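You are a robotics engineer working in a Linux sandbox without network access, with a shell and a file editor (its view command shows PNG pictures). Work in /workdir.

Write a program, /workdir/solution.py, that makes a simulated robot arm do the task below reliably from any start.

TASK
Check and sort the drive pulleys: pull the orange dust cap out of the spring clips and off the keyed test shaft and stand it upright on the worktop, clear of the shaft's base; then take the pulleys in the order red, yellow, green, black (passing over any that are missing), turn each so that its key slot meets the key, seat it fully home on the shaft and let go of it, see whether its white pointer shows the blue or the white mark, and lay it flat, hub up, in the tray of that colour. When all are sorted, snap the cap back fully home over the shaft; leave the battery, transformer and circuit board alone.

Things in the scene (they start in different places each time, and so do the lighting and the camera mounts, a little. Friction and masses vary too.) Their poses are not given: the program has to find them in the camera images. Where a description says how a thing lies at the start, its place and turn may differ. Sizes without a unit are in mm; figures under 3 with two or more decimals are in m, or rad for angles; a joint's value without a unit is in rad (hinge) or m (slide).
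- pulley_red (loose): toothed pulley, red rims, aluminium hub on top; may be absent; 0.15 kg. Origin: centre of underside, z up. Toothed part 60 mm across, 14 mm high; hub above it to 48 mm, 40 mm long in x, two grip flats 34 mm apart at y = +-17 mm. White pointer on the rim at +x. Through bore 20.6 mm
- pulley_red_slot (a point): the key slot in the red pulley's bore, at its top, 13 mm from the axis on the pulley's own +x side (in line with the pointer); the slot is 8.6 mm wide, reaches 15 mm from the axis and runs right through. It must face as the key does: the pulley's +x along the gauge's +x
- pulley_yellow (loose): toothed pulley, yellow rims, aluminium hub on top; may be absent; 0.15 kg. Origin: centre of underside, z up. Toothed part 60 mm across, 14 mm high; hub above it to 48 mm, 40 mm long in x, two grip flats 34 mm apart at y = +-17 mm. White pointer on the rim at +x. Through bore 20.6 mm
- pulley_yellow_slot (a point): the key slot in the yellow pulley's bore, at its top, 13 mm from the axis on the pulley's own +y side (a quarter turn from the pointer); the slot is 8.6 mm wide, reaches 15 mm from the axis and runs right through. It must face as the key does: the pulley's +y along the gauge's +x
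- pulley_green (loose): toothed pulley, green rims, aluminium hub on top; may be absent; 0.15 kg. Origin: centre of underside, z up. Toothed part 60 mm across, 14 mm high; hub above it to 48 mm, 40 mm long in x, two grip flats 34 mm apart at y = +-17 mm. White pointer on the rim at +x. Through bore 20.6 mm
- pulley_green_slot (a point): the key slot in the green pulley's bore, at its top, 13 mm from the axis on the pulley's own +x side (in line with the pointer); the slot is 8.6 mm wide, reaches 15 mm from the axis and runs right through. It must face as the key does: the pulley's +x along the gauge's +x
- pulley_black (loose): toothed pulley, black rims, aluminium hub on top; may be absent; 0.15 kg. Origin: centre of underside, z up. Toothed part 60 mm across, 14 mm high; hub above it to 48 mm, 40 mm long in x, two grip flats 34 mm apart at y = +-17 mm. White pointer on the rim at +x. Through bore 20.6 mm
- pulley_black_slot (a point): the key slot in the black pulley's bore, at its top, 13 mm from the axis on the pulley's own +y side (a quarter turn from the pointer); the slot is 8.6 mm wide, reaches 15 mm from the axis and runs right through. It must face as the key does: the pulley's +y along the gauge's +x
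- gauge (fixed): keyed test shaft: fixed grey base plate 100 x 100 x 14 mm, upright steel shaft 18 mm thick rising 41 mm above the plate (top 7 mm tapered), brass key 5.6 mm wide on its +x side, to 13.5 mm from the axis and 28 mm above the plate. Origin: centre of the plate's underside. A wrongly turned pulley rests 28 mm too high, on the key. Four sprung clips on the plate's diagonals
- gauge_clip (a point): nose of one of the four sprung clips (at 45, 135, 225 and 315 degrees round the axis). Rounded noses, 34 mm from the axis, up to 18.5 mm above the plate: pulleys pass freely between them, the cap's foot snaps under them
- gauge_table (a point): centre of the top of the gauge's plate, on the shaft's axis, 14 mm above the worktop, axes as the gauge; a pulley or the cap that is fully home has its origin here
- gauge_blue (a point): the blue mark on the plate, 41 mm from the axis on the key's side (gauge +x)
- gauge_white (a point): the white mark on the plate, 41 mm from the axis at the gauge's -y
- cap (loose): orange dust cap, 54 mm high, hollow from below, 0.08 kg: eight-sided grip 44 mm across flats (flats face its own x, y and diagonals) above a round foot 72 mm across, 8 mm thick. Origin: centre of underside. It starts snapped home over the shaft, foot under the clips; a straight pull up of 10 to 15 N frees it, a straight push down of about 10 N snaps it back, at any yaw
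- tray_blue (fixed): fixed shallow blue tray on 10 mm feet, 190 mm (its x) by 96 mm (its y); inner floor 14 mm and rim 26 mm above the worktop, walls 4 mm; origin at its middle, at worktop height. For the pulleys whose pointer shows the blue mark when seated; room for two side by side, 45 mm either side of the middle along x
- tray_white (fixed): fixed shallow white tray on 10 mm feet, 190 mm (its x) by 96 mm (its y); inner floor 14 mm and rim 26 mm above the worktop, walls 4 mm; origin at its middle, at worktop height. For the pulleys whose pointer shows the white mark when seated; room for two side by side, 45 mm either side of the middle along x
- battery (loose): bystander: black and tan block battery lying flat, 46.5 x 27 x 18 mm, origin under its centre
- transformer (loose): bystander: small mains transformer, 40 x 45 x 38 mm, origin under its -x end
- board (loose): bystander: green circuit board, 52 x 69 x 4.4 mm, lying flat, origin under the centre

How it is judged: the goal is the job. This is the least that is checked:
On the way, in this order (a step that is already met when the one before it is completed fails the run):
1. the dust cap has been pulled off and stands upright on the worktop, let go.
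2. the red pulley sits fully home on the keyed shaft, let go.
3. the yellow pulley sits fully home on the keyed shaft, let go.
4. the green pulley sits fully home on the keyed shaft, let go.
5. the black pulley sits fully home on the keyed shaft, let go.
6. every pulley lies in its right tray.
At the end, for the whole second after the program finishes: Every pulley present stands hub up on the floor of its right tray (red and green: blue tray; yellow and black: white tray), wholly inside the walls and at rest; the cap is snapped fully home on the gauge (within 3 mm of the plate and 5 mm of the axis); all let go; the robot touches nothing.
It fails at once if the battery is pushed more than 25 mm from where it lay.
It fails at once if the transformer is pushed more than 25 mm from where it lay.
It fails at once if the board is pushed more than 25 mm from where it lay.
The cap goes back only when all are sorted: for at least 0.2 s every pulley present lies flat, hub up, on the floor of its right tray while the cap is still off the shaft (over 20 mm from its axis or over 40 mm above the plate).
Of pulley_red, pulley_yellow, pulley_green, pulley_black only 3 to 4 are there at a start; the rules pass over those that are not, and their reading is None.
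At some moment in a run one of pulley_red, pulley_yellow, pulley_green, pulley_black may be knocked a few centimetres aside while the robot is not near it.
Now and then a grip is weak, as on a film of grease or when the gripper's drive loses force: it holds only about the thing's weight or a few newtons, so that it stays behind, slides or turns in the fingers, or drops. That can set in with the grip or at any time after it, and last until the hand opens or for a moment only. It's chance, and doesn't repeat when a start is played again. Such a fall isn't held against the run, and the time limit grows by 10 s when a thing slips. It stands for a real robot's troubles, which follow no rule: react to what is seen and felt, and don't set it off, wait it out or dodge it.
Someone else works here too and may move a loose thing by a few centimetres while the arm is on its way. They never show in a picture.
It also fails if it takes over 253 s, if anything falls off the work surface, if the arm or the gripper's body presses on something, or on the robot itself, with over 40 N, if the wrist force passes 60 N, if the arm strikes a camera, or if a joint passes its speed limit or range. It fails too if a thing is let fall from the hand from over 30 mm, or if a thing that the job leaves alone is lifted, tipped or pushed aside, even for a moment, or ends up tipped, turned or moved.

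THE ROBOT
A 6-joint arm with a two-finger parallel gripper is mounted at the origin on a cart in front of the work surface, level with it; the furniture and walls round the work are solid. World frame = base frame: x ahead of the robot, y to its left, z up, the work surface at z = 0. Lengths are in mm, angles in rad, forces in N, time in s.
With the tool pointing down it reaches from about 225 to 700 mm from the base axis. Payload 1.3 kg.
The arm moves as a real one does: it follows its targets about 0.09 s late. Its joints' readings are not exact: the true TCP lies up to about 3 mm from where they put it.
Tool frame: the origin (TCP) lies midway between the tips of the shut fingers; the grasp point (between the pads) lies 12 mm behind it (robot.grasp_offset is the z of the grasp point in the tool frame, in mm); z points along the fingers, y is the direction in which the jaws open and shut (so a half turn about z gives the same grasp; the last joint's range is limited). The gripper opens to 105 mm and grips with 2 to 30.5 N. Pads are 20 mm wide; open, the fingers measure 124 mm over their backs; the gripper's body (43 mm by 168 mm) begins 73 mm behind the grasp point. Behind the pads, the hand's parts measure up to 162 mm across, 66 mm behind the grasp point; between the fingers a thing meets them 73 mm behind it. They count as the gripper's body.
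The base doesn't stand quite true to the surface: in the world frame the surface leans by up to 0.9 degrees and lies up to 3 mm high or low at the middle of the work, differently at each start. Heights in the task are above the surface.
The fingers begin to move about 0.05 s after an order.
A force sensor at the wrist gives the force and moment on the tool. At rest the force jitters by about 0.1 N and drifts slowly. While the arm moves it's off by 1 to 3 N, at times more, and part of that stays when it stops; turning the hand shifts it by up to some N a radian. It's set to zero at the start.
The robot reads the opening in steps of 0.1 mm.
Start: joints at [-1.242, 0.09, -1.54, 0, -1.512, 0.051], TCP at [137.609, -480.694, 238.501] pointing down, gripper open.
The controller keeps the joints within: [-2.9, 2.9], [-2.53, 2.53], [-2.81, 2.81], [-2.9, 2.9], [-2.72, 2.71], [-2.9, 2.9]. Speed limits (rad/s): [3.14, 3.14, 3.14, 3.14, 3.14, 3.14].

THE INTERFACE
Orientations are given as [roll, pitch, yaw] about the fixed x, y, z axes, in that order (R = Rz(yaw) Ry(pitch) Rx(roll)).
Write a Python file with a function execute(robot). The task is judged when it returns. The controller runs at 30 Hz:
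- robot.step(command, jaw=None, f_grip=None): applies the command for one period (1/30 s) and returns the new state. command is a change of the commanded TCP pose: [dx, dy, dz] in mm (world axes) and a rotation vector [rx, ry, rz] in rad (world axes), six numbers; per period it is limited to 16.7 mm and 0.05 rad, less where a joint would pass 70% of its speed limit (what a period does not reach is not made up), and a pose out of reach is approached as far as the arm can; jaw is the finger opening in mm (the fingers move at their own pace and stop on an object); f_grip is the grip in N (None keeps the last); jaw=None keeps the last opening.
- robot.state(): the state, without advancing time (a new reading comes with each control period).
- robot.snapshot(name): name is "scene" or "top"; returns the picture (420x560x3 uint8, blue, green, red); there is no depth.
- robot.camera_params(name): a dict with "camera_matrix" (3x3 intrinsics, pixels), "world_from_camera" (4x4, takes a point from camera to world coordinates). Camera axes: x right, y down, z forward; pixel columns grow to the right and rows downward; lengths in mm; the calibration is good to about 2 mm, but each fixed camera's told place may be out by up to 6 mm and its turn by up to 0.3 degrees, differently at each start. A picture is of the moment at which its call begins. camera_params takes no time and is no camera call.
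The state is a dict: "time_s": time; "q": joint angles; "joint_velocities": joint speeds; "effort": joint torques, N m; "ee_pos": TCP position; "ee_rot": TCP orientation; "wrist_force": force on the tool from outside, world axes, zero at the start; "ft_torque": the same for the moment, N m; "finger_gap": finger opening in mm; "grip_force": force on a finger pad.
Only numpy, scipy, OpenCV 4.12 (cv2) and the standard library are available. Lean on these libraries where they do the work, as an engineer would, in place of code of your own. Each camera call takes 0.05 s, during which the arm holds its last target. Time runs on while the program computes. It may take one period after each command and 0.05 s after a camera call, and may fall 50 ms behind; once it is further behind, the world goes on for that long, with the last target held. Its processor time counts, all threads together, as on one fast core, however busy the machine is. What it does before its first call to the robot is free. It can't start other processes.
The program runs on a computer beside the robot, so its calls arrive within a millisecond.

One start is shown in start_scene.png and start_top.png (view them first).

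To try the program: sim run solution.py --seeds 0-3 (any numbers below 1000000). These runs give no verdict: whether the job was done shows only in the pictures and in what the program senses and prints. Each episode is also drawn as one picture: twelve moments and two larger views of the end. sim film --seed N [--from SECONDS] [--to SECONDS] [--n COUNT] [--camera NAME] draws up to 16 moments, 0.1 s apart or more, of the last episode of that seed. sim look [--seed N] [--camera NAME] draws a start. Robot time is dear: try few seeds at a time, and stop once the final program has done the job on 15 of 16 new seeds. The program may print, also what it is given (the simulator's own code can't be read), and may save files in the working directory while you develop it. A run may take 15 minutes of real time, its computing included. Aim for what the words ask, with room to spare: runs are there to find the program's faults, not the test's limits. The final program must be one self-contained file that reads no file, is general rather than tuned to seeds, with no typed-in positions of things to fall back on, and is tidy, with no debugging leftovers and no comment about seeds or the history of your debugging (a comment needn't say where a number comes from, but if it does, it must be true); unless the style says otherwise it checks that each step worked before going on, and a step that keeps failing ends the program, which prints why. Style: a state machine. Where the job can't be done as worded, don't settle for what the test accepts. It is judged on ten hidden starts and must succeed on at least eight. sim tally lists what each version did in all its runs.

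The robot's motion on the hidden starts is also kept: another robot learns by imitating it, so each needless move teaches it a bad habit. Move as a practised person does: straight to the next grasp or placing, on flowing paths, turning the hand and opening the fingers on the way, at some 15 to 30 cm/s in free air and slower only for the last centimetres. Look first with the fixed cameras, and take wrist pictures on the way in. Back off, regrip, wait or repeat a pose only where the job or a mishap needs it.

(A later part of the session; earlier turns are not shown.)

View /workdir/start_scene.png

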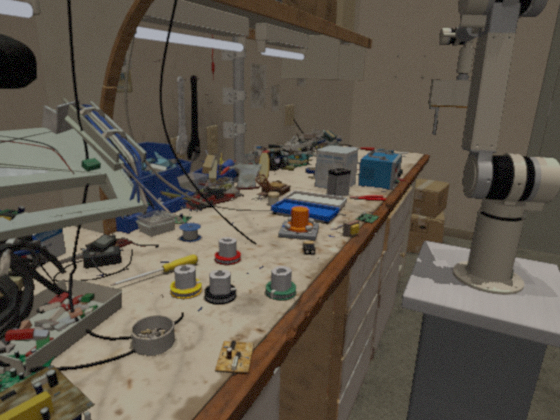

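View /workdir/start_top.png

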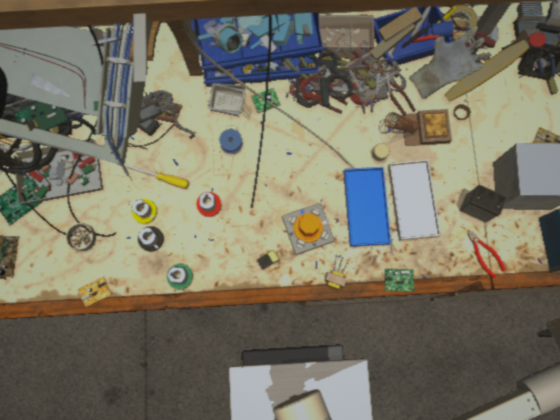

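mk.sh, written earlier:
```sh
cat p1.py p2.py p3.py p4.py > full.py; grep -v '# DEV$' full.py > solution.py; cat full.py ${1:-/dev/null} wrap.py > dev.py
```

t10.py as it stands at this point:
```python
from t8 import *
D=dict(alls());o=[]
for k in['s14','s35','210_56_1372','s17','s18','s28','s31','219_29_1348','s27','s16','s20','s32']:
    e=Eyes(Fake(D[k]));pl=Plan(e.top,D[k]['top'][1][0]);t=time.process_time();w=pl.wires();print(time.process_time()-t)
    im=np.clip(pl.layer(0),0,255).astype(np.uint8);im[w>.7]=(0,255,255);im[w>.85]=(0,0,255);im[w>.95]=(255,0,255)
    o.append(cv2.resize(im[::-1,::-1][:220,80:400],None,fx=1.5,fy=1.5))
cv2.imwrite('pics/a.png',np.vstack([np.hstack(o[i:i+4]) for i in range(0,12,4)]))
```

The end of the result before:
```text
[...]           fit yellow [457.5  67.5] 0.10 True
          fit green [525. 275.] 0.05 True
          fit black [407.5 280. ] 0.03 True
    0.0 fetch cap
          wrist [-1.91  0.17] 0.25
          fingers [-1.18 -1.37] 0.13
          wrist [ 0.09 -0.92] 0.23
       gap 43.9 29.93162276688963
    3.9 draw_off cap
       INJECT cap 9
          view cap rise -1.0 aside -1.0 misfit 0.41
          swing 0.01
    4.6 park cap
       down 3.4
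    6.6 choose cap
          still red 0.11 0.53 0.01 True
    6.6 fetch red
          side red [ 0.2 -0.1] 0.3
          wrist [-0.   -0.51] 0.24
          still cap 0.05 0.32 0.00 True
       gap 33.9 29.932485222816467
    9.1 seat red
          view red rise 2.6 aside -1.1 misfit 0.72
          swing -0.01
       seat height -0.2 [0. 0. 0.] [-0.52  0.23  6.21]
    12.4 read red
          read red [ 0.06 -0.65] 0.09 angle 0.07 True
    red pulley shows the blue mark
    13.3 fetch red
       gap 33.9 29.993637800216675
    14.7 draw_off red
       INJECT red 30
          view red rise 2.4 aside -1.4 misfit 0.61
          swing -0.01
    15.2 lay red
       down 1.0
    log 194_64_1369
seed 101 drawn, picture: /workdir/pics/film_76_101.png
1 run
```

```bash
cd /workdir; cat > inj3.py <<'E'
# test harness: the fingers loosen for the first part of a pull; ends after the first pulley is laid
PLAN = {'cap': [10, 14], 'red': [12]}
_draw = Job.draw_off
def draw_off(self):
    if PLAN.get(self.item):
        n = PLAN[self.item].pop(0); arm = self.arm; step = arm.step
        arm.jaw = self.hold.width + 2; arm.wait(.2); z0 = arm.target.copy()
        arm.slide(z0 + n * Z, 60, 30); arm.halt(); arm.wait(.1); arm.close()
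        rise = arm.rise
        def short(d, *a, **k):
            arm.rise = rise; return rise(max(d - n, 4), *a, **k)
        arm.rise = short; print('   INJECT', self.item, n)
        slide = arm.slide; top = arm.target.copy()
        def sl(end, *a, **k):
            return slide(z0 if np.allclose(end, top) else end, *a, **k)
        arm.slide = sl
    return _draw(self)
Job.draw_off = draw_off
_lay = Job.lay
def lay(self):
    _lay(self)
Job.lay = lay
E
sh mk.sh inj3.py; sim run dev.py --seeds 101 > o.txt; cat o.txt
```

```text
seed 101: ran (21.32 s, 0.27 s of it while the program computed)
  peaks (forces smoothed over 0.04 s; joint_speed as a share of its limit): {'wrist_N': 11.9, 'joint_speed': 0.41}
  printed:
    0.0 survey cap
          blueness [ 0.47 -0.01 -0.01 -0.02]
          gauge 0.09
          fit red [472.5 190. ] 0.06 True
          fit yellow [457.5  67.5] 0.10 True
          fit green [525. 275.] 0.05 True
          fit black [407.5 280. ] 0.03 True
    0.0 fetch cap
          wrist [-1.92  0.16] 0.24
          fingers [-1.16 -1.36] 0.13
          wrist [ 0.09 -0.92] 0.23
       gap 43.9 29.931618233677
    3.9 draw_off cap
       INJECT cap 10
          view cap rise -7.6 aside -1.5 misfit 0.42
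          swing -0.01
    5.0 s, cap: slid 8 mm down the fingers
    5.0 park cap
       down 9.7
    6.9 choose cap
          still red 0.12 0.56 0.03 True
    6.9 fetch red
          side red [ 0.2 -0.1] 0.3
          wrist [-0.02 -0.67] 0.23
          still cap 0.05 0.39 0.00 True
       gap 33.9 29.94785785675049
    9.5 seat red
          view red rise 2.5 aside -0.9 misfit 0.74
          swing -0.01
       seat height -0.3 [0. 0. 0.] [-0.77  0.28  4.84]
    12.7 read red
          read red [ 0.09 -0.53] 0.09 angle 0.07 True
    red pulley shows the blue mark
    13.7 fetch red
       gap 33.9 29.994028508663177
    15.1 draw_off red
       INJECT red 12
          view red rise -11.7 aside -3.4 misfit 0.57
          swing 0.04
    16.1 s, red: slid 12 mm down the fingers
       gap 33.9 29.99493956565857
    17.7 draw_off red
          view red rise 1.8 aside -2.3 misfit 0.66
          swing 0.02
    18.0 lay red
       down -0.4
    log 194_64_1369
seed 101 drawn, picture: /workdir/pics/film_77_101.png
1 run
```

```bash
cd /workdir; sed -i "s/PLAN = {'cap': \[10, 14\], 'red': \[12\]}/PLAN = {'cap': [14]}/" inj3.py; cat >> inj3.py <<'E'
_park = Job.park
def park(self):
    _park(self)
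Job.park = park
E
sh mk.sh inj3.py; sim run dev.py --seeds 101 > o.txt; cat o.txt
```

```text
seed 101: ran (10.67 s, 0.29 s of it while the program computed)
  peaks (forces smoothed over 0.04 s; joint_speed as a share of its limit): {'wrist_N': 16.94, 'joint_speed': 0.27}
  printed:
    0.0 survey cap
          blueness [ 0.47 -0.01 -0.01 -0.02]
          gauge 0.09
          fit red [472.5 190. ] 0.06 True
          fit yellow [457.5  67.5] 0.10 True
          fit green [525. 275.] 0.05 True
          fit black [407.5 280. ] 0.03 True
    0.0 fetch cap
          wrist [-1.91  0.17] 0.25
          fingers [-1.18 -1.37] 0.13
          wrist [ 0.09 -0.92] 0.23
       gap 43.9 29.93162276688963
    3.9 draw_off cap
       INJECT cap 14
          view cap rise -11.9 aside -1.8 misfit 0.42
          swing -0.00
    5.0 s, cap: slid 12 mm down the fingers
       gap 43.9 29.97277021408081
    6.8 draw_off cap
          view cap rise 1.6 aside -0.5 misfit 0.38
          swing 0.01
    7.3 park cap
       down 0.8
    log 194_64_1369
seed 101 drawn, picture: /workdir/pics/film_78_101.png
1 run
```

```bash
cd /workdir; sh mk.sh; md5sum solution.py; sim run solution.py --seeds 110-113 | tee r1.txt | grep -v 'shows the'; grep -c 'shows' r1.txt
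```

```text
a519c9d3967fa84e7d68507b2f736a08  solution.py
seed 110: ran (59.48 s, 0.28 s of it while the program computed)
  peaks (forces smoothed over 0.04 s; joint_speed as a share of its limit): {'wrist_N': 18.6, 'joint_speed': 0.61}; upsets: ['pulley_green knocked at 44.0 s']
  printed:
    all pulleys are sorted and the cap is back on
seed 111: ran (50.76 s, 0.29 s of it while the program computed)
  peaks (forces smoothed over 0.04 s; joint_speed as a share of its limit): {'wrist_N': 22.39, 'joint_speed': 0.42}; upsets: ['pulley_red knocked at 20.8 s']
  printed:
    all pulleys are sorted and the cap is back on
seed 112: ran (47.12 s, 0.32 s of it while the program computed)
  peaks (forces smoothed over 0.04 s; joint_speed as a share of its limit): {'wrist_N': 18.35, 'joint_speed': 0.34}
  printed:
    all pulleys are sorted and the cap is back on
seed 113: ran (61.53 s, 0.36 s of it while the program computed)
  peaks (forces smoothed over 0.04 s; joint_speed as a share of its limit): {'wrist_N': 20.22, 'joint_speed': 0.61}
  printed:
    all pulleys are sorted and the cap is back on
seed 110 drawn, picture: /workdir/pics/film_82_110.png
seed 111 drawn, picture: /workdir/pics/film_82_111.png
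seed 112 drawn, picture: /workdir/pics/film_82_112.png
seed 113 drawn, picture: /workdir/pics/film_82_113.png
4 run
14
```

```bash
cd /workdir; cat > ends.py <<'E'
import cv2,glob,sys,os,numpy as np
o=[]
for s in sys.argv[1:]:
    im=cv2.imread(max(glob.glob(f'pics/film_*_{s}.png'),key=os.path.getmtime))
    a=cv2.resize(im[790:1010,100:540],None,fx=1.5,fy=1.5,interpolation=cv2.INTER_CUBIC);b=cv2.resize(im[840:950,850:1015],None,fx=3,fy=3,interpolation=cv2.INTER_CUBIC)
    x=np.hstack([a,b]);cv2.putText(x,s,(4,24),0,.8,(0,255,255),2);o.append(x)
o+=[o[0]*0]*(len(o)%2);cv2.imwrite('pics/a.png',np.vstack([np.hstack(o[i:i+2]) for i in range(0,len(o),2)]))
E
sim run solution.py --seeds 114-117 | tee r2.txt | grep -v -E 'shows the|drawn'; python3 ends.py 110 111 112 113 114 115 116 117
```

View /workdir/pics/a.png

```text
seed 114: ran (61.76 s, 0.38 s of it while the program computed)
  peaks (forces smoothed over 0.04 s; joint_speed as a share of its limit): {'wrist_N': 16.33, 'joint_speed': 0.47}; upsets: ['pulley_red knocked at 17.4 s']
  printed:
    37.7 s, green: slid 18 mm down the fingers
    37.8 s, green: it slipped out of the fingers
    all pulleys are sorted and the cap is back on
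seed 115: ran (61.38 s, 0.34 s of it while the program computed)
  peaks (forces smoothed over 0.04 s; joint_speed as a share of its limit): {'wrist_N': 11.46, 'joint_speed': 0.61}; upsets: ['pulley_red knocked at 30.7 s']
  printed:
    all pulleys are sorted and the cap is back on
seed 116: ran (72.0 s, 0.43 s of it while the program computed)
  peaks (forces smoothed over 0.04 s; joint_speed as a share of its limit): {'wrist_N': 43.74, 'joint_speed': 0.61}; upsets: ['pulley_green knocked at 45.4 s']
  printed:
    59.5 s, black: the hand met something on its way
    all pulleys are sorted and the cap is back on
seed 117: ran (60.4 s, 0.37 s of it while the program computed)
  peaks (forces smoothed over 0.04 s; joint_speed as a share of its limit): {'wrist_N': 23.62, 'joint_speed': 0.58}; upsets: ['pulley_red was moved 29 mm at 2.5 s', 'pulley_red knocked at 44.7 s']
  printed:
    all pulleys are sorted and the cap is back on
4 run
```

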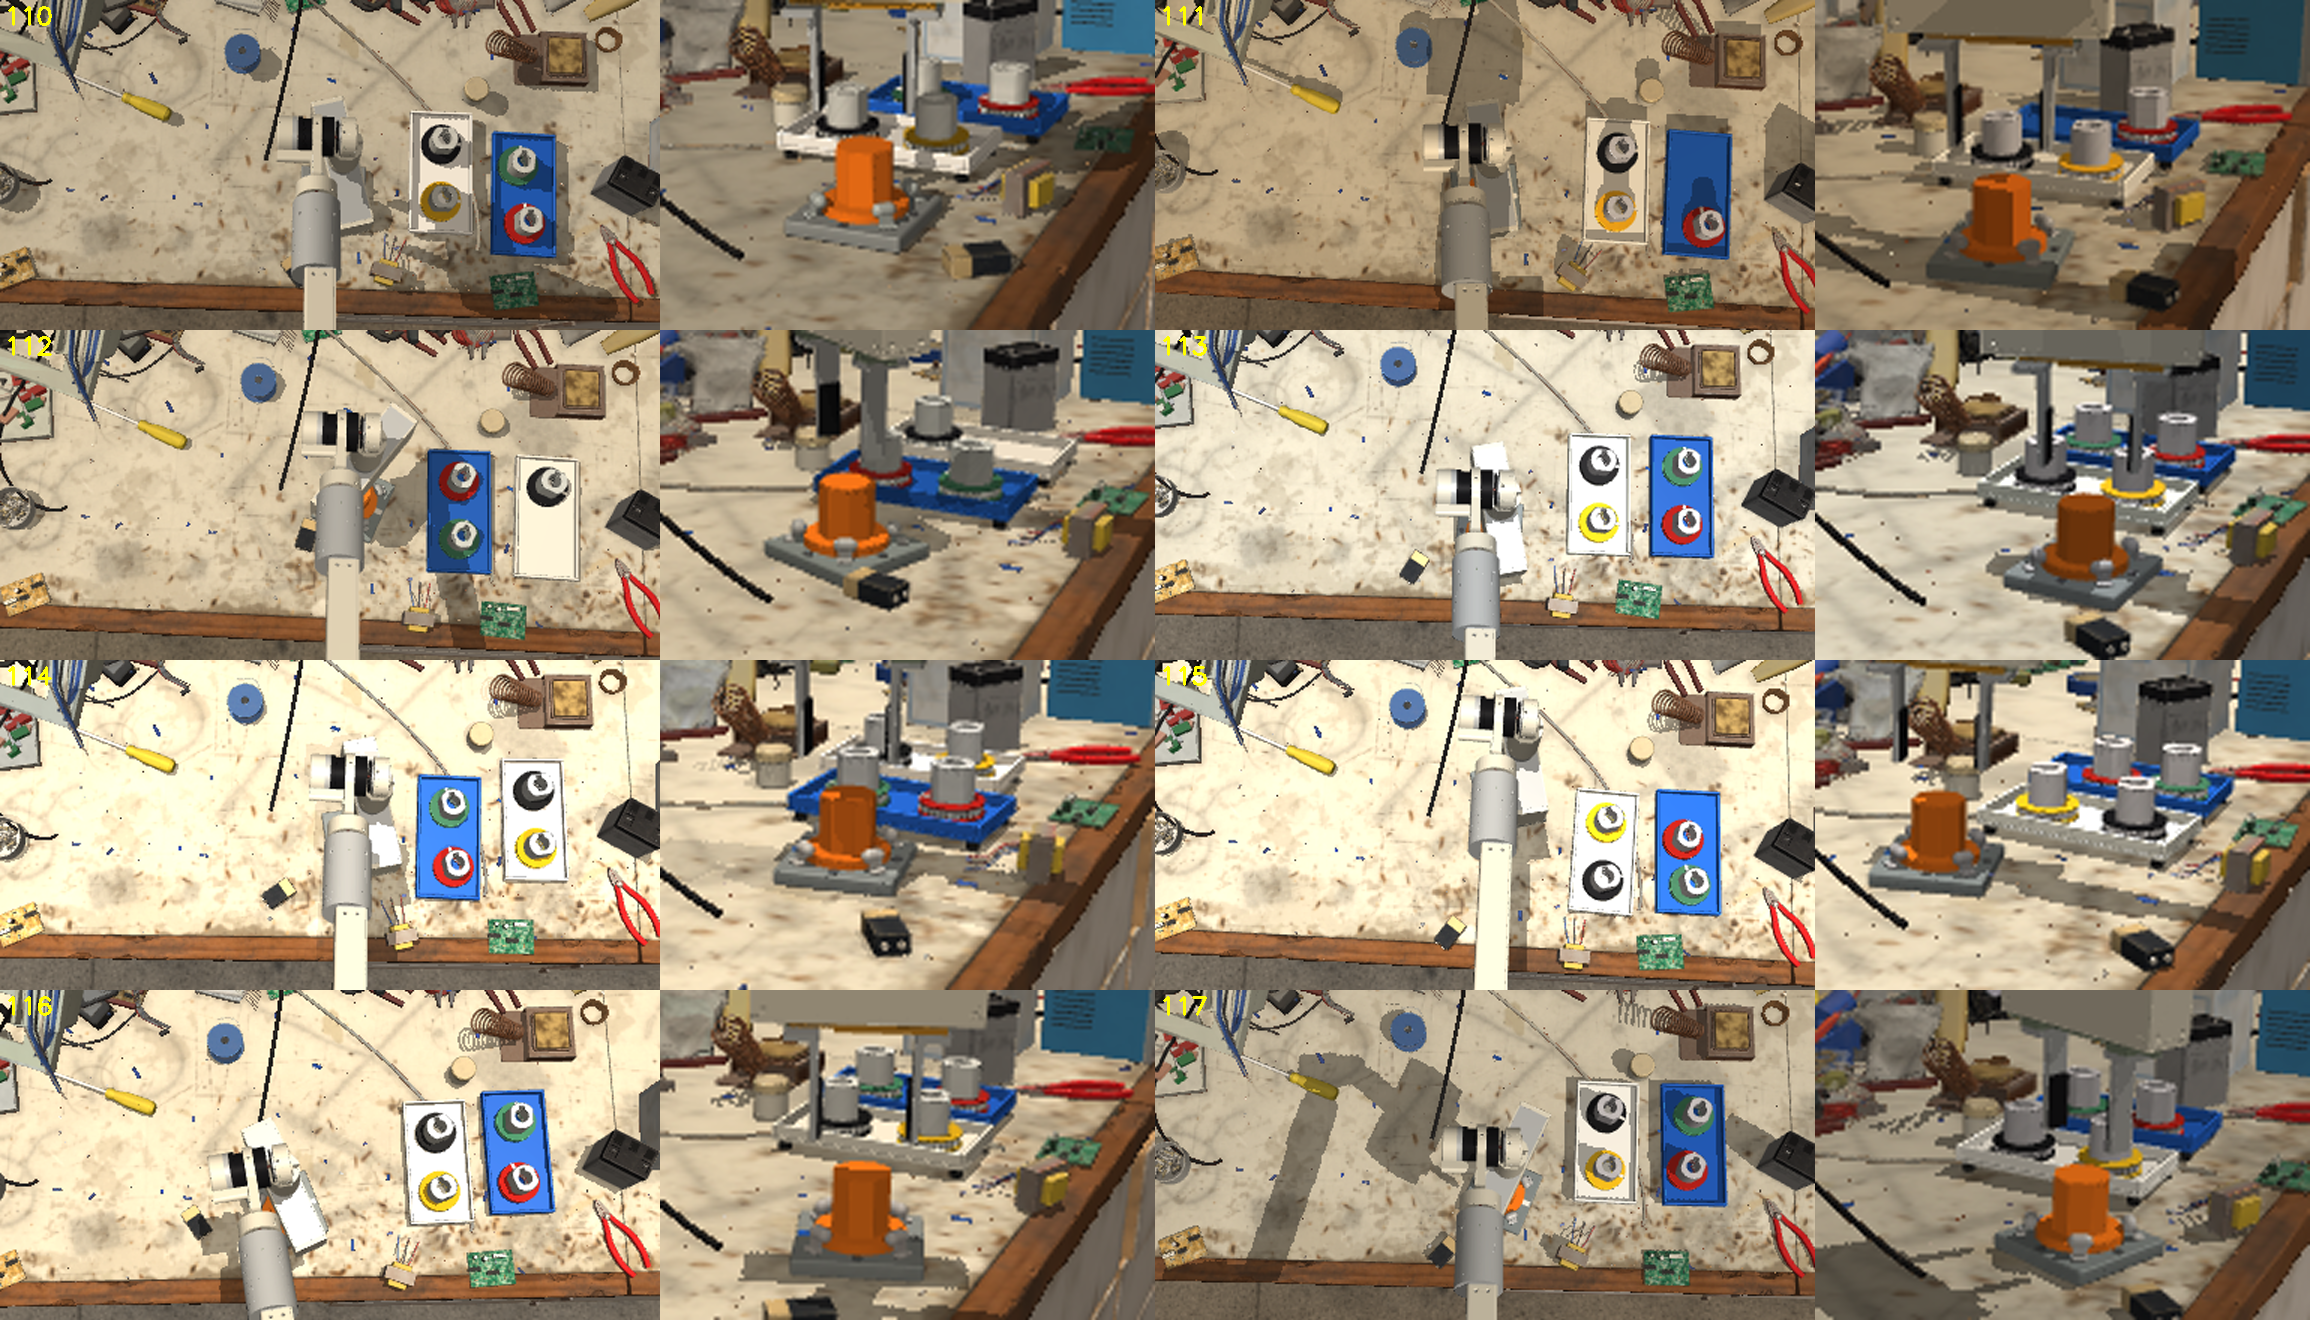

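```bash
cd /workdir; sim film --seed 116 --from 57.4 --to 61.9 --n 16 --camera scene; f=$(ls -t pics/part_*_116.png|head -1); python3 -c "
import cv2,numpy as np
im=cv2.imread('$f');o=[cv2.resize(im[r*225+50:r*225+135,c*300+110:c*300+210],None,fx=5,fy=5,interpolation=cv2.INTER_CUBIC) for r in range(4) for c in range(4)]
cv2.imwrite('pics/a.png',np.vstack([np.hstack(o[i:i+4]) for i in range(0,16,4)]))"
```

View /workdir/pics/a.png

```text
picture: /workdir/pics/part_3_116.png
```

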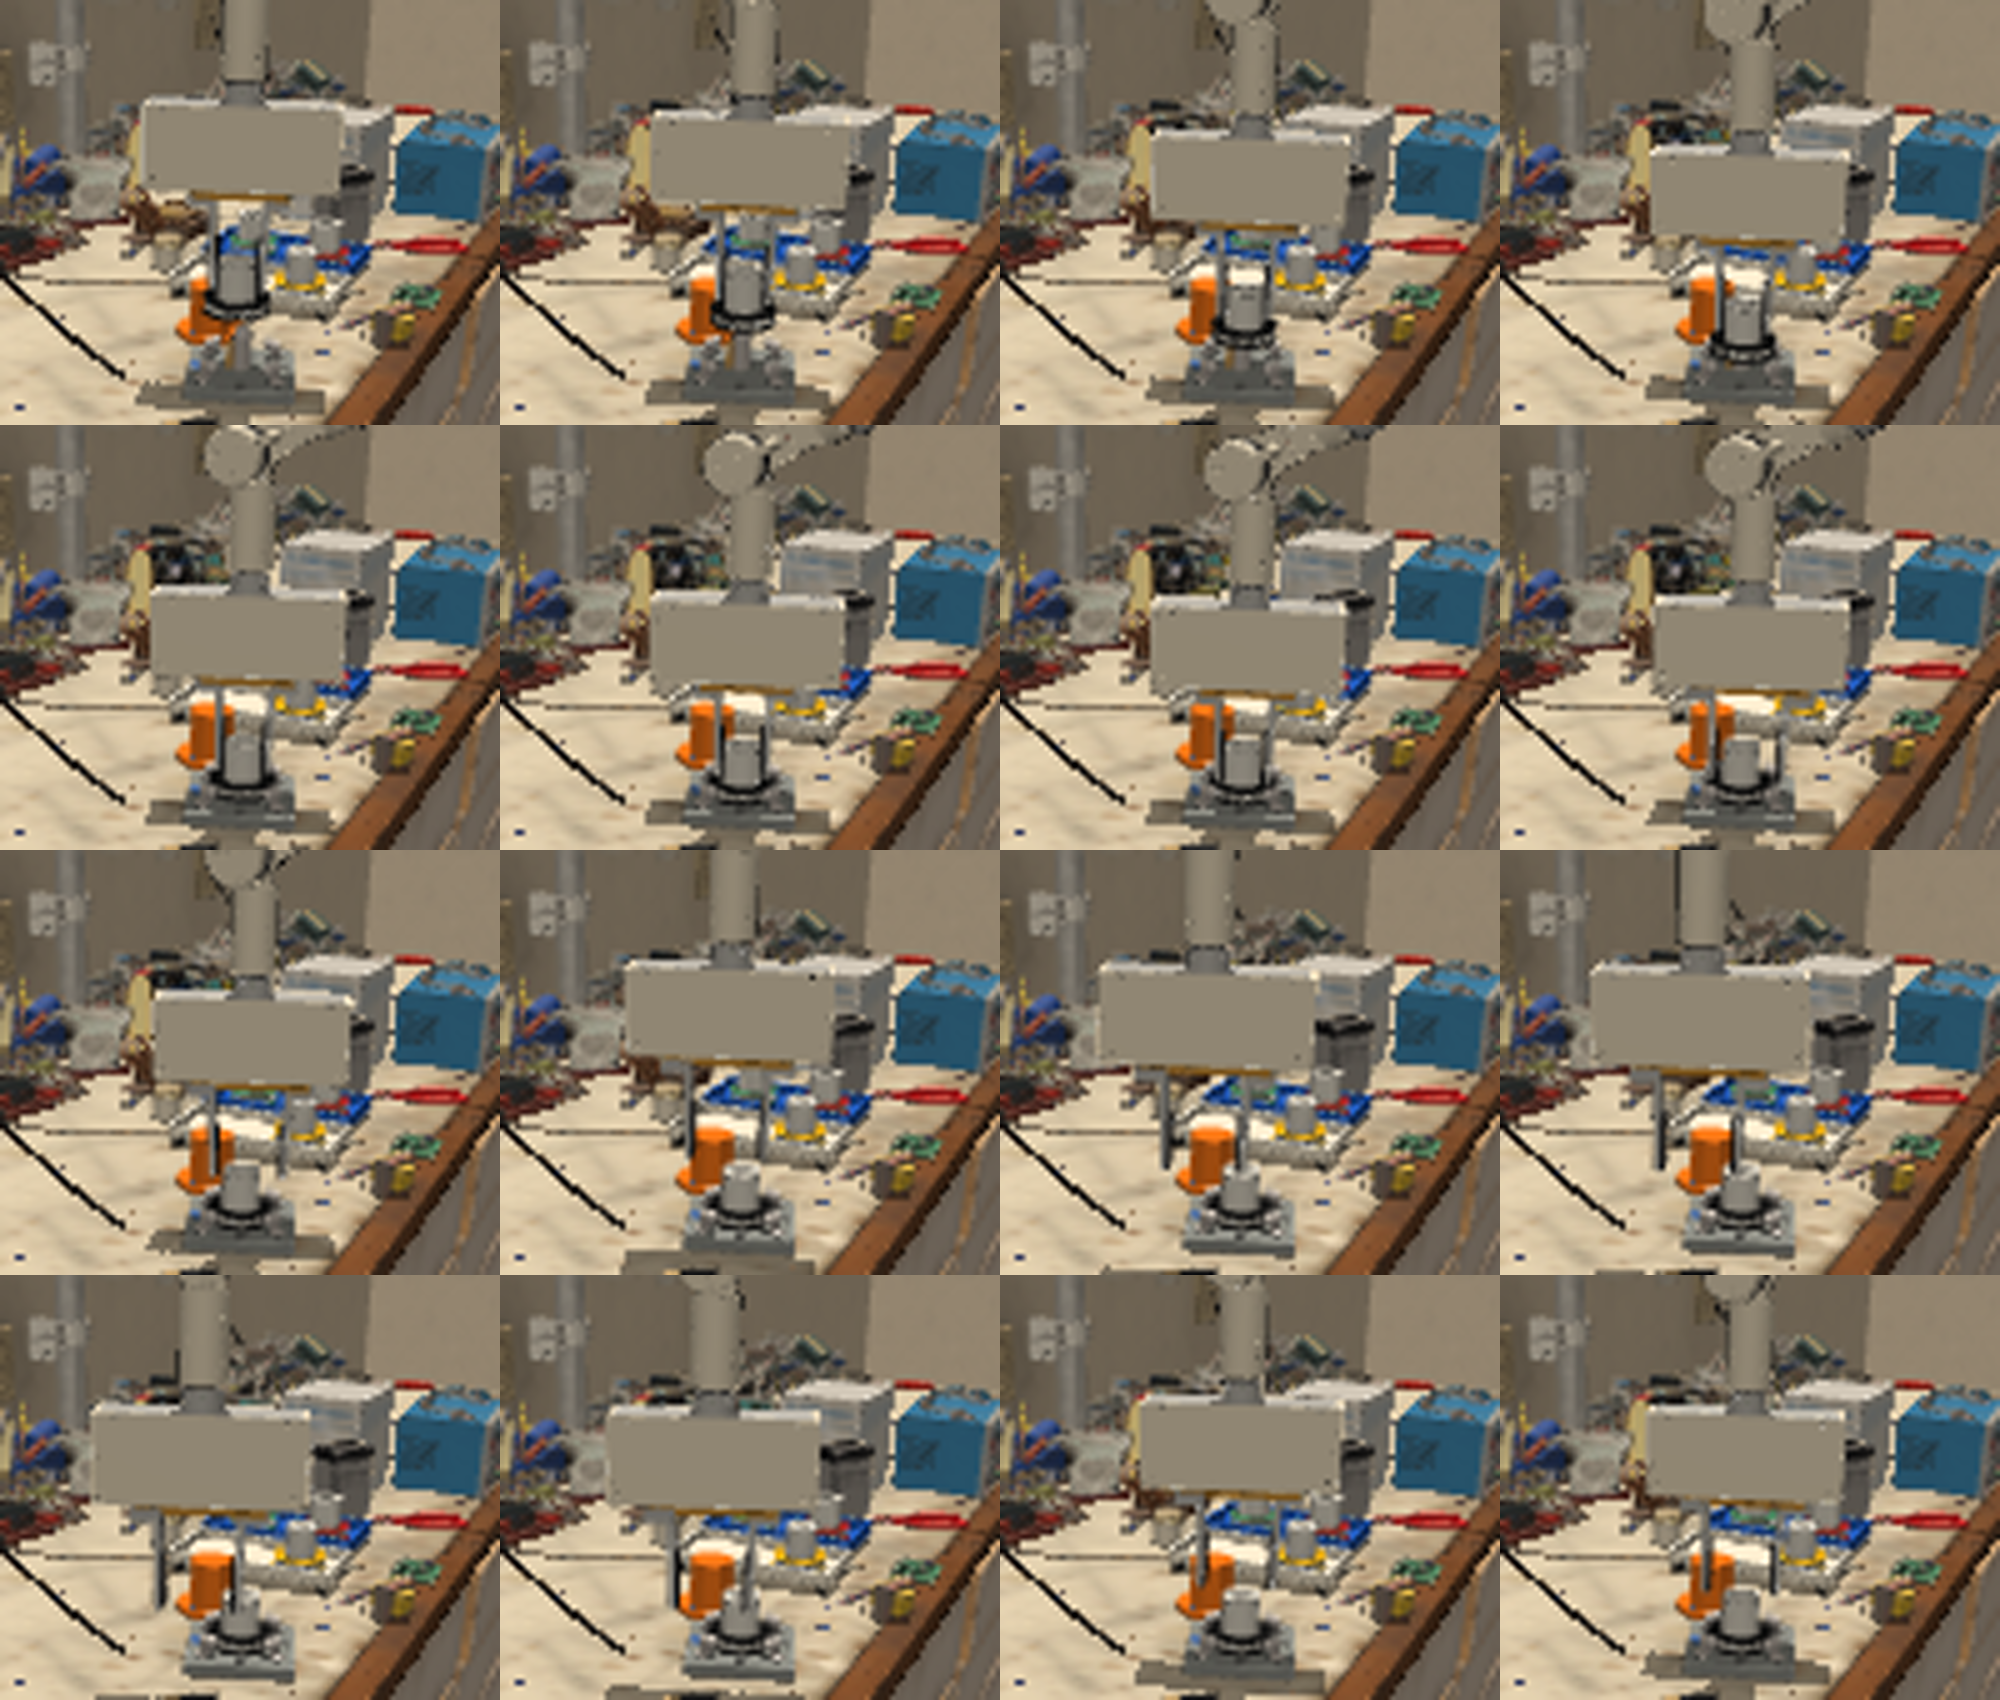

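```bash
cd /workdir; sim run dev.py --seeds 116 > o.txt; grep -v -E 'swing|fit.*True' o.txt; cat pl.py
```

```text
seed 116: ran (70.99 s, 0.33 s of it while the program computed)
  peaks (forces smoothed over 0.04 s; joint_speed as a share of its limit): {'wrist_N': 20.99, 'joint_speed': 0.61}; upsets: ['pulley_green knocked at 45.5 s']
  printed:
    0.0 survey cap
          blueness [ 0.37 -0.05 -0.05 -0.01]
          gauge 0.09
    0.0 fetch cap
          wrist [0.05 1.89] 0.11
          fingers [ 0.41 -0.84] 0.1
          wrist [-1.06 -0.62] 0.15
       gap 43.8 29.968600879074074
    3.9 draw_off cap
          view cap rise -3.0 aside 0.4 misfit 0.37
    4.3 park cap
       down -0.2
    6.2 choose cap
          still red 0.05 0.10 0.00 True
    6.2 fetch red
          side red [ 0.2 -0.1] 0.4
          wrist [-0.28 -0.93] 0.25
          still cap 0.06 0.24 0.00 True
       gap 33.9 29.955997467041016
    10.6 seat red
          view red rise 0.2 aside 1.9 misfit 0.60
       seat height -0.2 [ 2.29 -0.84  0.  ] [-0.72  0.64 10.72]
    14.7 read red
          read red [0.17 0.3 ] 0.07 angle -0.00 True
    red pulley shows the blue mark
    15.6 fetch red
       gap 33.9 30.000282526016235
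    16.8 draw_off red
          view red rise -0.6 aside 1.1 misfit 0.52
    17.1 lay red
       down -1.7
    19.9 choose red
          still yellow 0.09 0.13 0.00 True
    19.9 fetch yellow
          side yellow [0.2 0. ] 0.37
          wrist [-0.19 -0.37] 0.29
          still red 0.12 1.20 0.01 True
          still cap 0.06 0.24 0.00 True
       gap 33.9 29.871493577957153
    23.6 seat yellow
          view yellow rise -0.3 aside 0.1 misfit 0.36
       seat height -0.1 [0. 0. 0.] [-0.25  0.08  8.22]
    26.9 read yellow
          read yellow [-0.31 -0.1 ] 0.10 angle -1.57 True
    yellow pulley shows the white mark
    27.9 fetch yellow
       gap 33.9 29.965394139289856
    29.2 draw_off yellow
          view yellow rise -4.3 aside -0.2 misfit 0.31
    29.5 lay yellow
       down -0.4
    31.8 choose yellow
          still green 0.05 0.09 0.00 True
    31.8 fetch green
          side green [-0.  -0.1] 0.23
          wrist [ 0.21 -0.19] 0.23
          still red 0.11 1.19 0.01 True
          still yellow 0.11 0.18 0.03 True
          still cap 0.06 0.24 0.00 True
       gap 33.9 29.95841234922409
    35.5 seat green
          view green rise 0.5 aside 0.3 misfit 0.32
       seat height -0.2 [ 1.67 -0.7   0.  ] [-0.12 -0.32  8.6 ]
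    39.1 read green
          read green [0.16 0.35] 0.10 angle -0.00 True
    green pulley shows the blue mark
    39.9 fetch green
       gap 33.9 29.999932944774628
    41.2 draw_off green
          view green rise -0.6 aside 0.6 misfit 0.30
    41.5 lay green
       down -0.7
    44.3 choose green
          still black 0.05 0.14 0.01 True
    44.3 fetch black
          side black [-0.3 -0.3] 0.33
          wrist [-0.19 -0.13] 0.22
          still red 0.11 1.19 0.01 True
          still yellow 0.11 0.20 0.04 True
          still green 0.55 3.02 0.00 False
          still cap 0.06 0.24 0.00 True
    47.5 choose black
          still green 0.12 0.05 0.01 True
    47.5 fetch green
          side green [-0.6 -0.1] 0.21
          wrist [-0.59  0.83] 0.28
          still red 0.06 1.19 0.03 True
          still yellow 0.30 0.01 0.00 True
          still cap 0.06 0.25 0.00 True
       gap 34.0 29.880445897579193
    51.1 lay green
       down -0.0
    52.6 choose green
          still black 0.05 0.16 0.01 True
    52.6 fetch black
          side black [-0.2 -0.1] 0.34
          wrist [-0.1  -0.27] 0.23
          still red 0.10 1.20 0.00 True
          still yellow 0.11 0.21 0.04 True
          still green 0.04 0.51 0.00 True
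          still cap 0.06 0.24 0.00 True
       gap 33.9 29.962981045246124
    56.1 seat black
          view black rise 0.0 aside -0.0 misfit 0.25
       seat height -0.2 [0. 0. 0.] [-1.59 -0.49  5.09]
    59.1 read black
          read black [-0.09  0.07] 0.06 angle -1.58 True
    black pulley shows the white mark
    60.1 fetch black
       gap 33.9 29.978327751159668
    61.4 draw_off black
          view black rise -2.6 aside -0.4 misfit 0.24
    61.7 lay black
       down -0.5
    64.1 choose black
          still cap 0.08 0.30 0.00 True
    64.1 fetch cap
          side cap [-0.3  0.4] 0.61
          wrist [-0.4   0.16] 0.23
          still red 0.10 1.20 0.00 True
          still yellow 0.11 0.21 0.03 True
          still green 0.04 0.50 0.00 True
          still black 0.07 0.39 0.02 True
       gap 43.8 29.981699572438174
    66.2 snap cap
          view cap rise -0.9 aside 0.9 misfit 0.36
       snap height 0.1 [-0.1   0.17  0.  ] [-4.43 -0.07 22.47]
          view cap rise 0.2 aside -0.0 misfit 0.42
    69.5 finish cap
          still red 0.10 1.20 0.00 True
          still yellow 0.11 0.20 0.03 True
          still green 0.04 0.50 0.01 True
          still black 0.07 0.40 0.03 True
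    all pulleys are sorted and the cap is back on
    log 229_31_1344
seed 116 drawn, picture: /workdir/pics/film_87_116.png
1 run
from u import *
import sys
log,shots,cp=pickle.load(open(f'L/{sys.argv[1]}.pkl','rb'))
t=np.array([l[2]['time_s'] for l in log]);g=lambda k:np.array([l[2][k] for l in log]);P=g('ee_pos');C=np.cumsum([l[0][:3] for l in log],0)+[137.609,-480.694,238.501]
E=P-np.c_[tuple(np.interp(t-.09,t,C[:,k]) for k in range(3))];V=np.linalg.norm(np.gradient(P,t,axis=0),axis=1)
a,b=(float(x) for x in sys.argv[2:4]) if len(sys.argv)>2 else (0,999);m=(t>a)&(t<b)
plot([('z',P[m,2]),('speed',V[m]),('err',E[m].clip(-8,8)),('F',g('wrist_force')[m]),('M',g('ft_torque')[m]),('gap,grip',np.c_[g('finger_gap'),g('grip_force')][m])],t=t[m],H=230)
```

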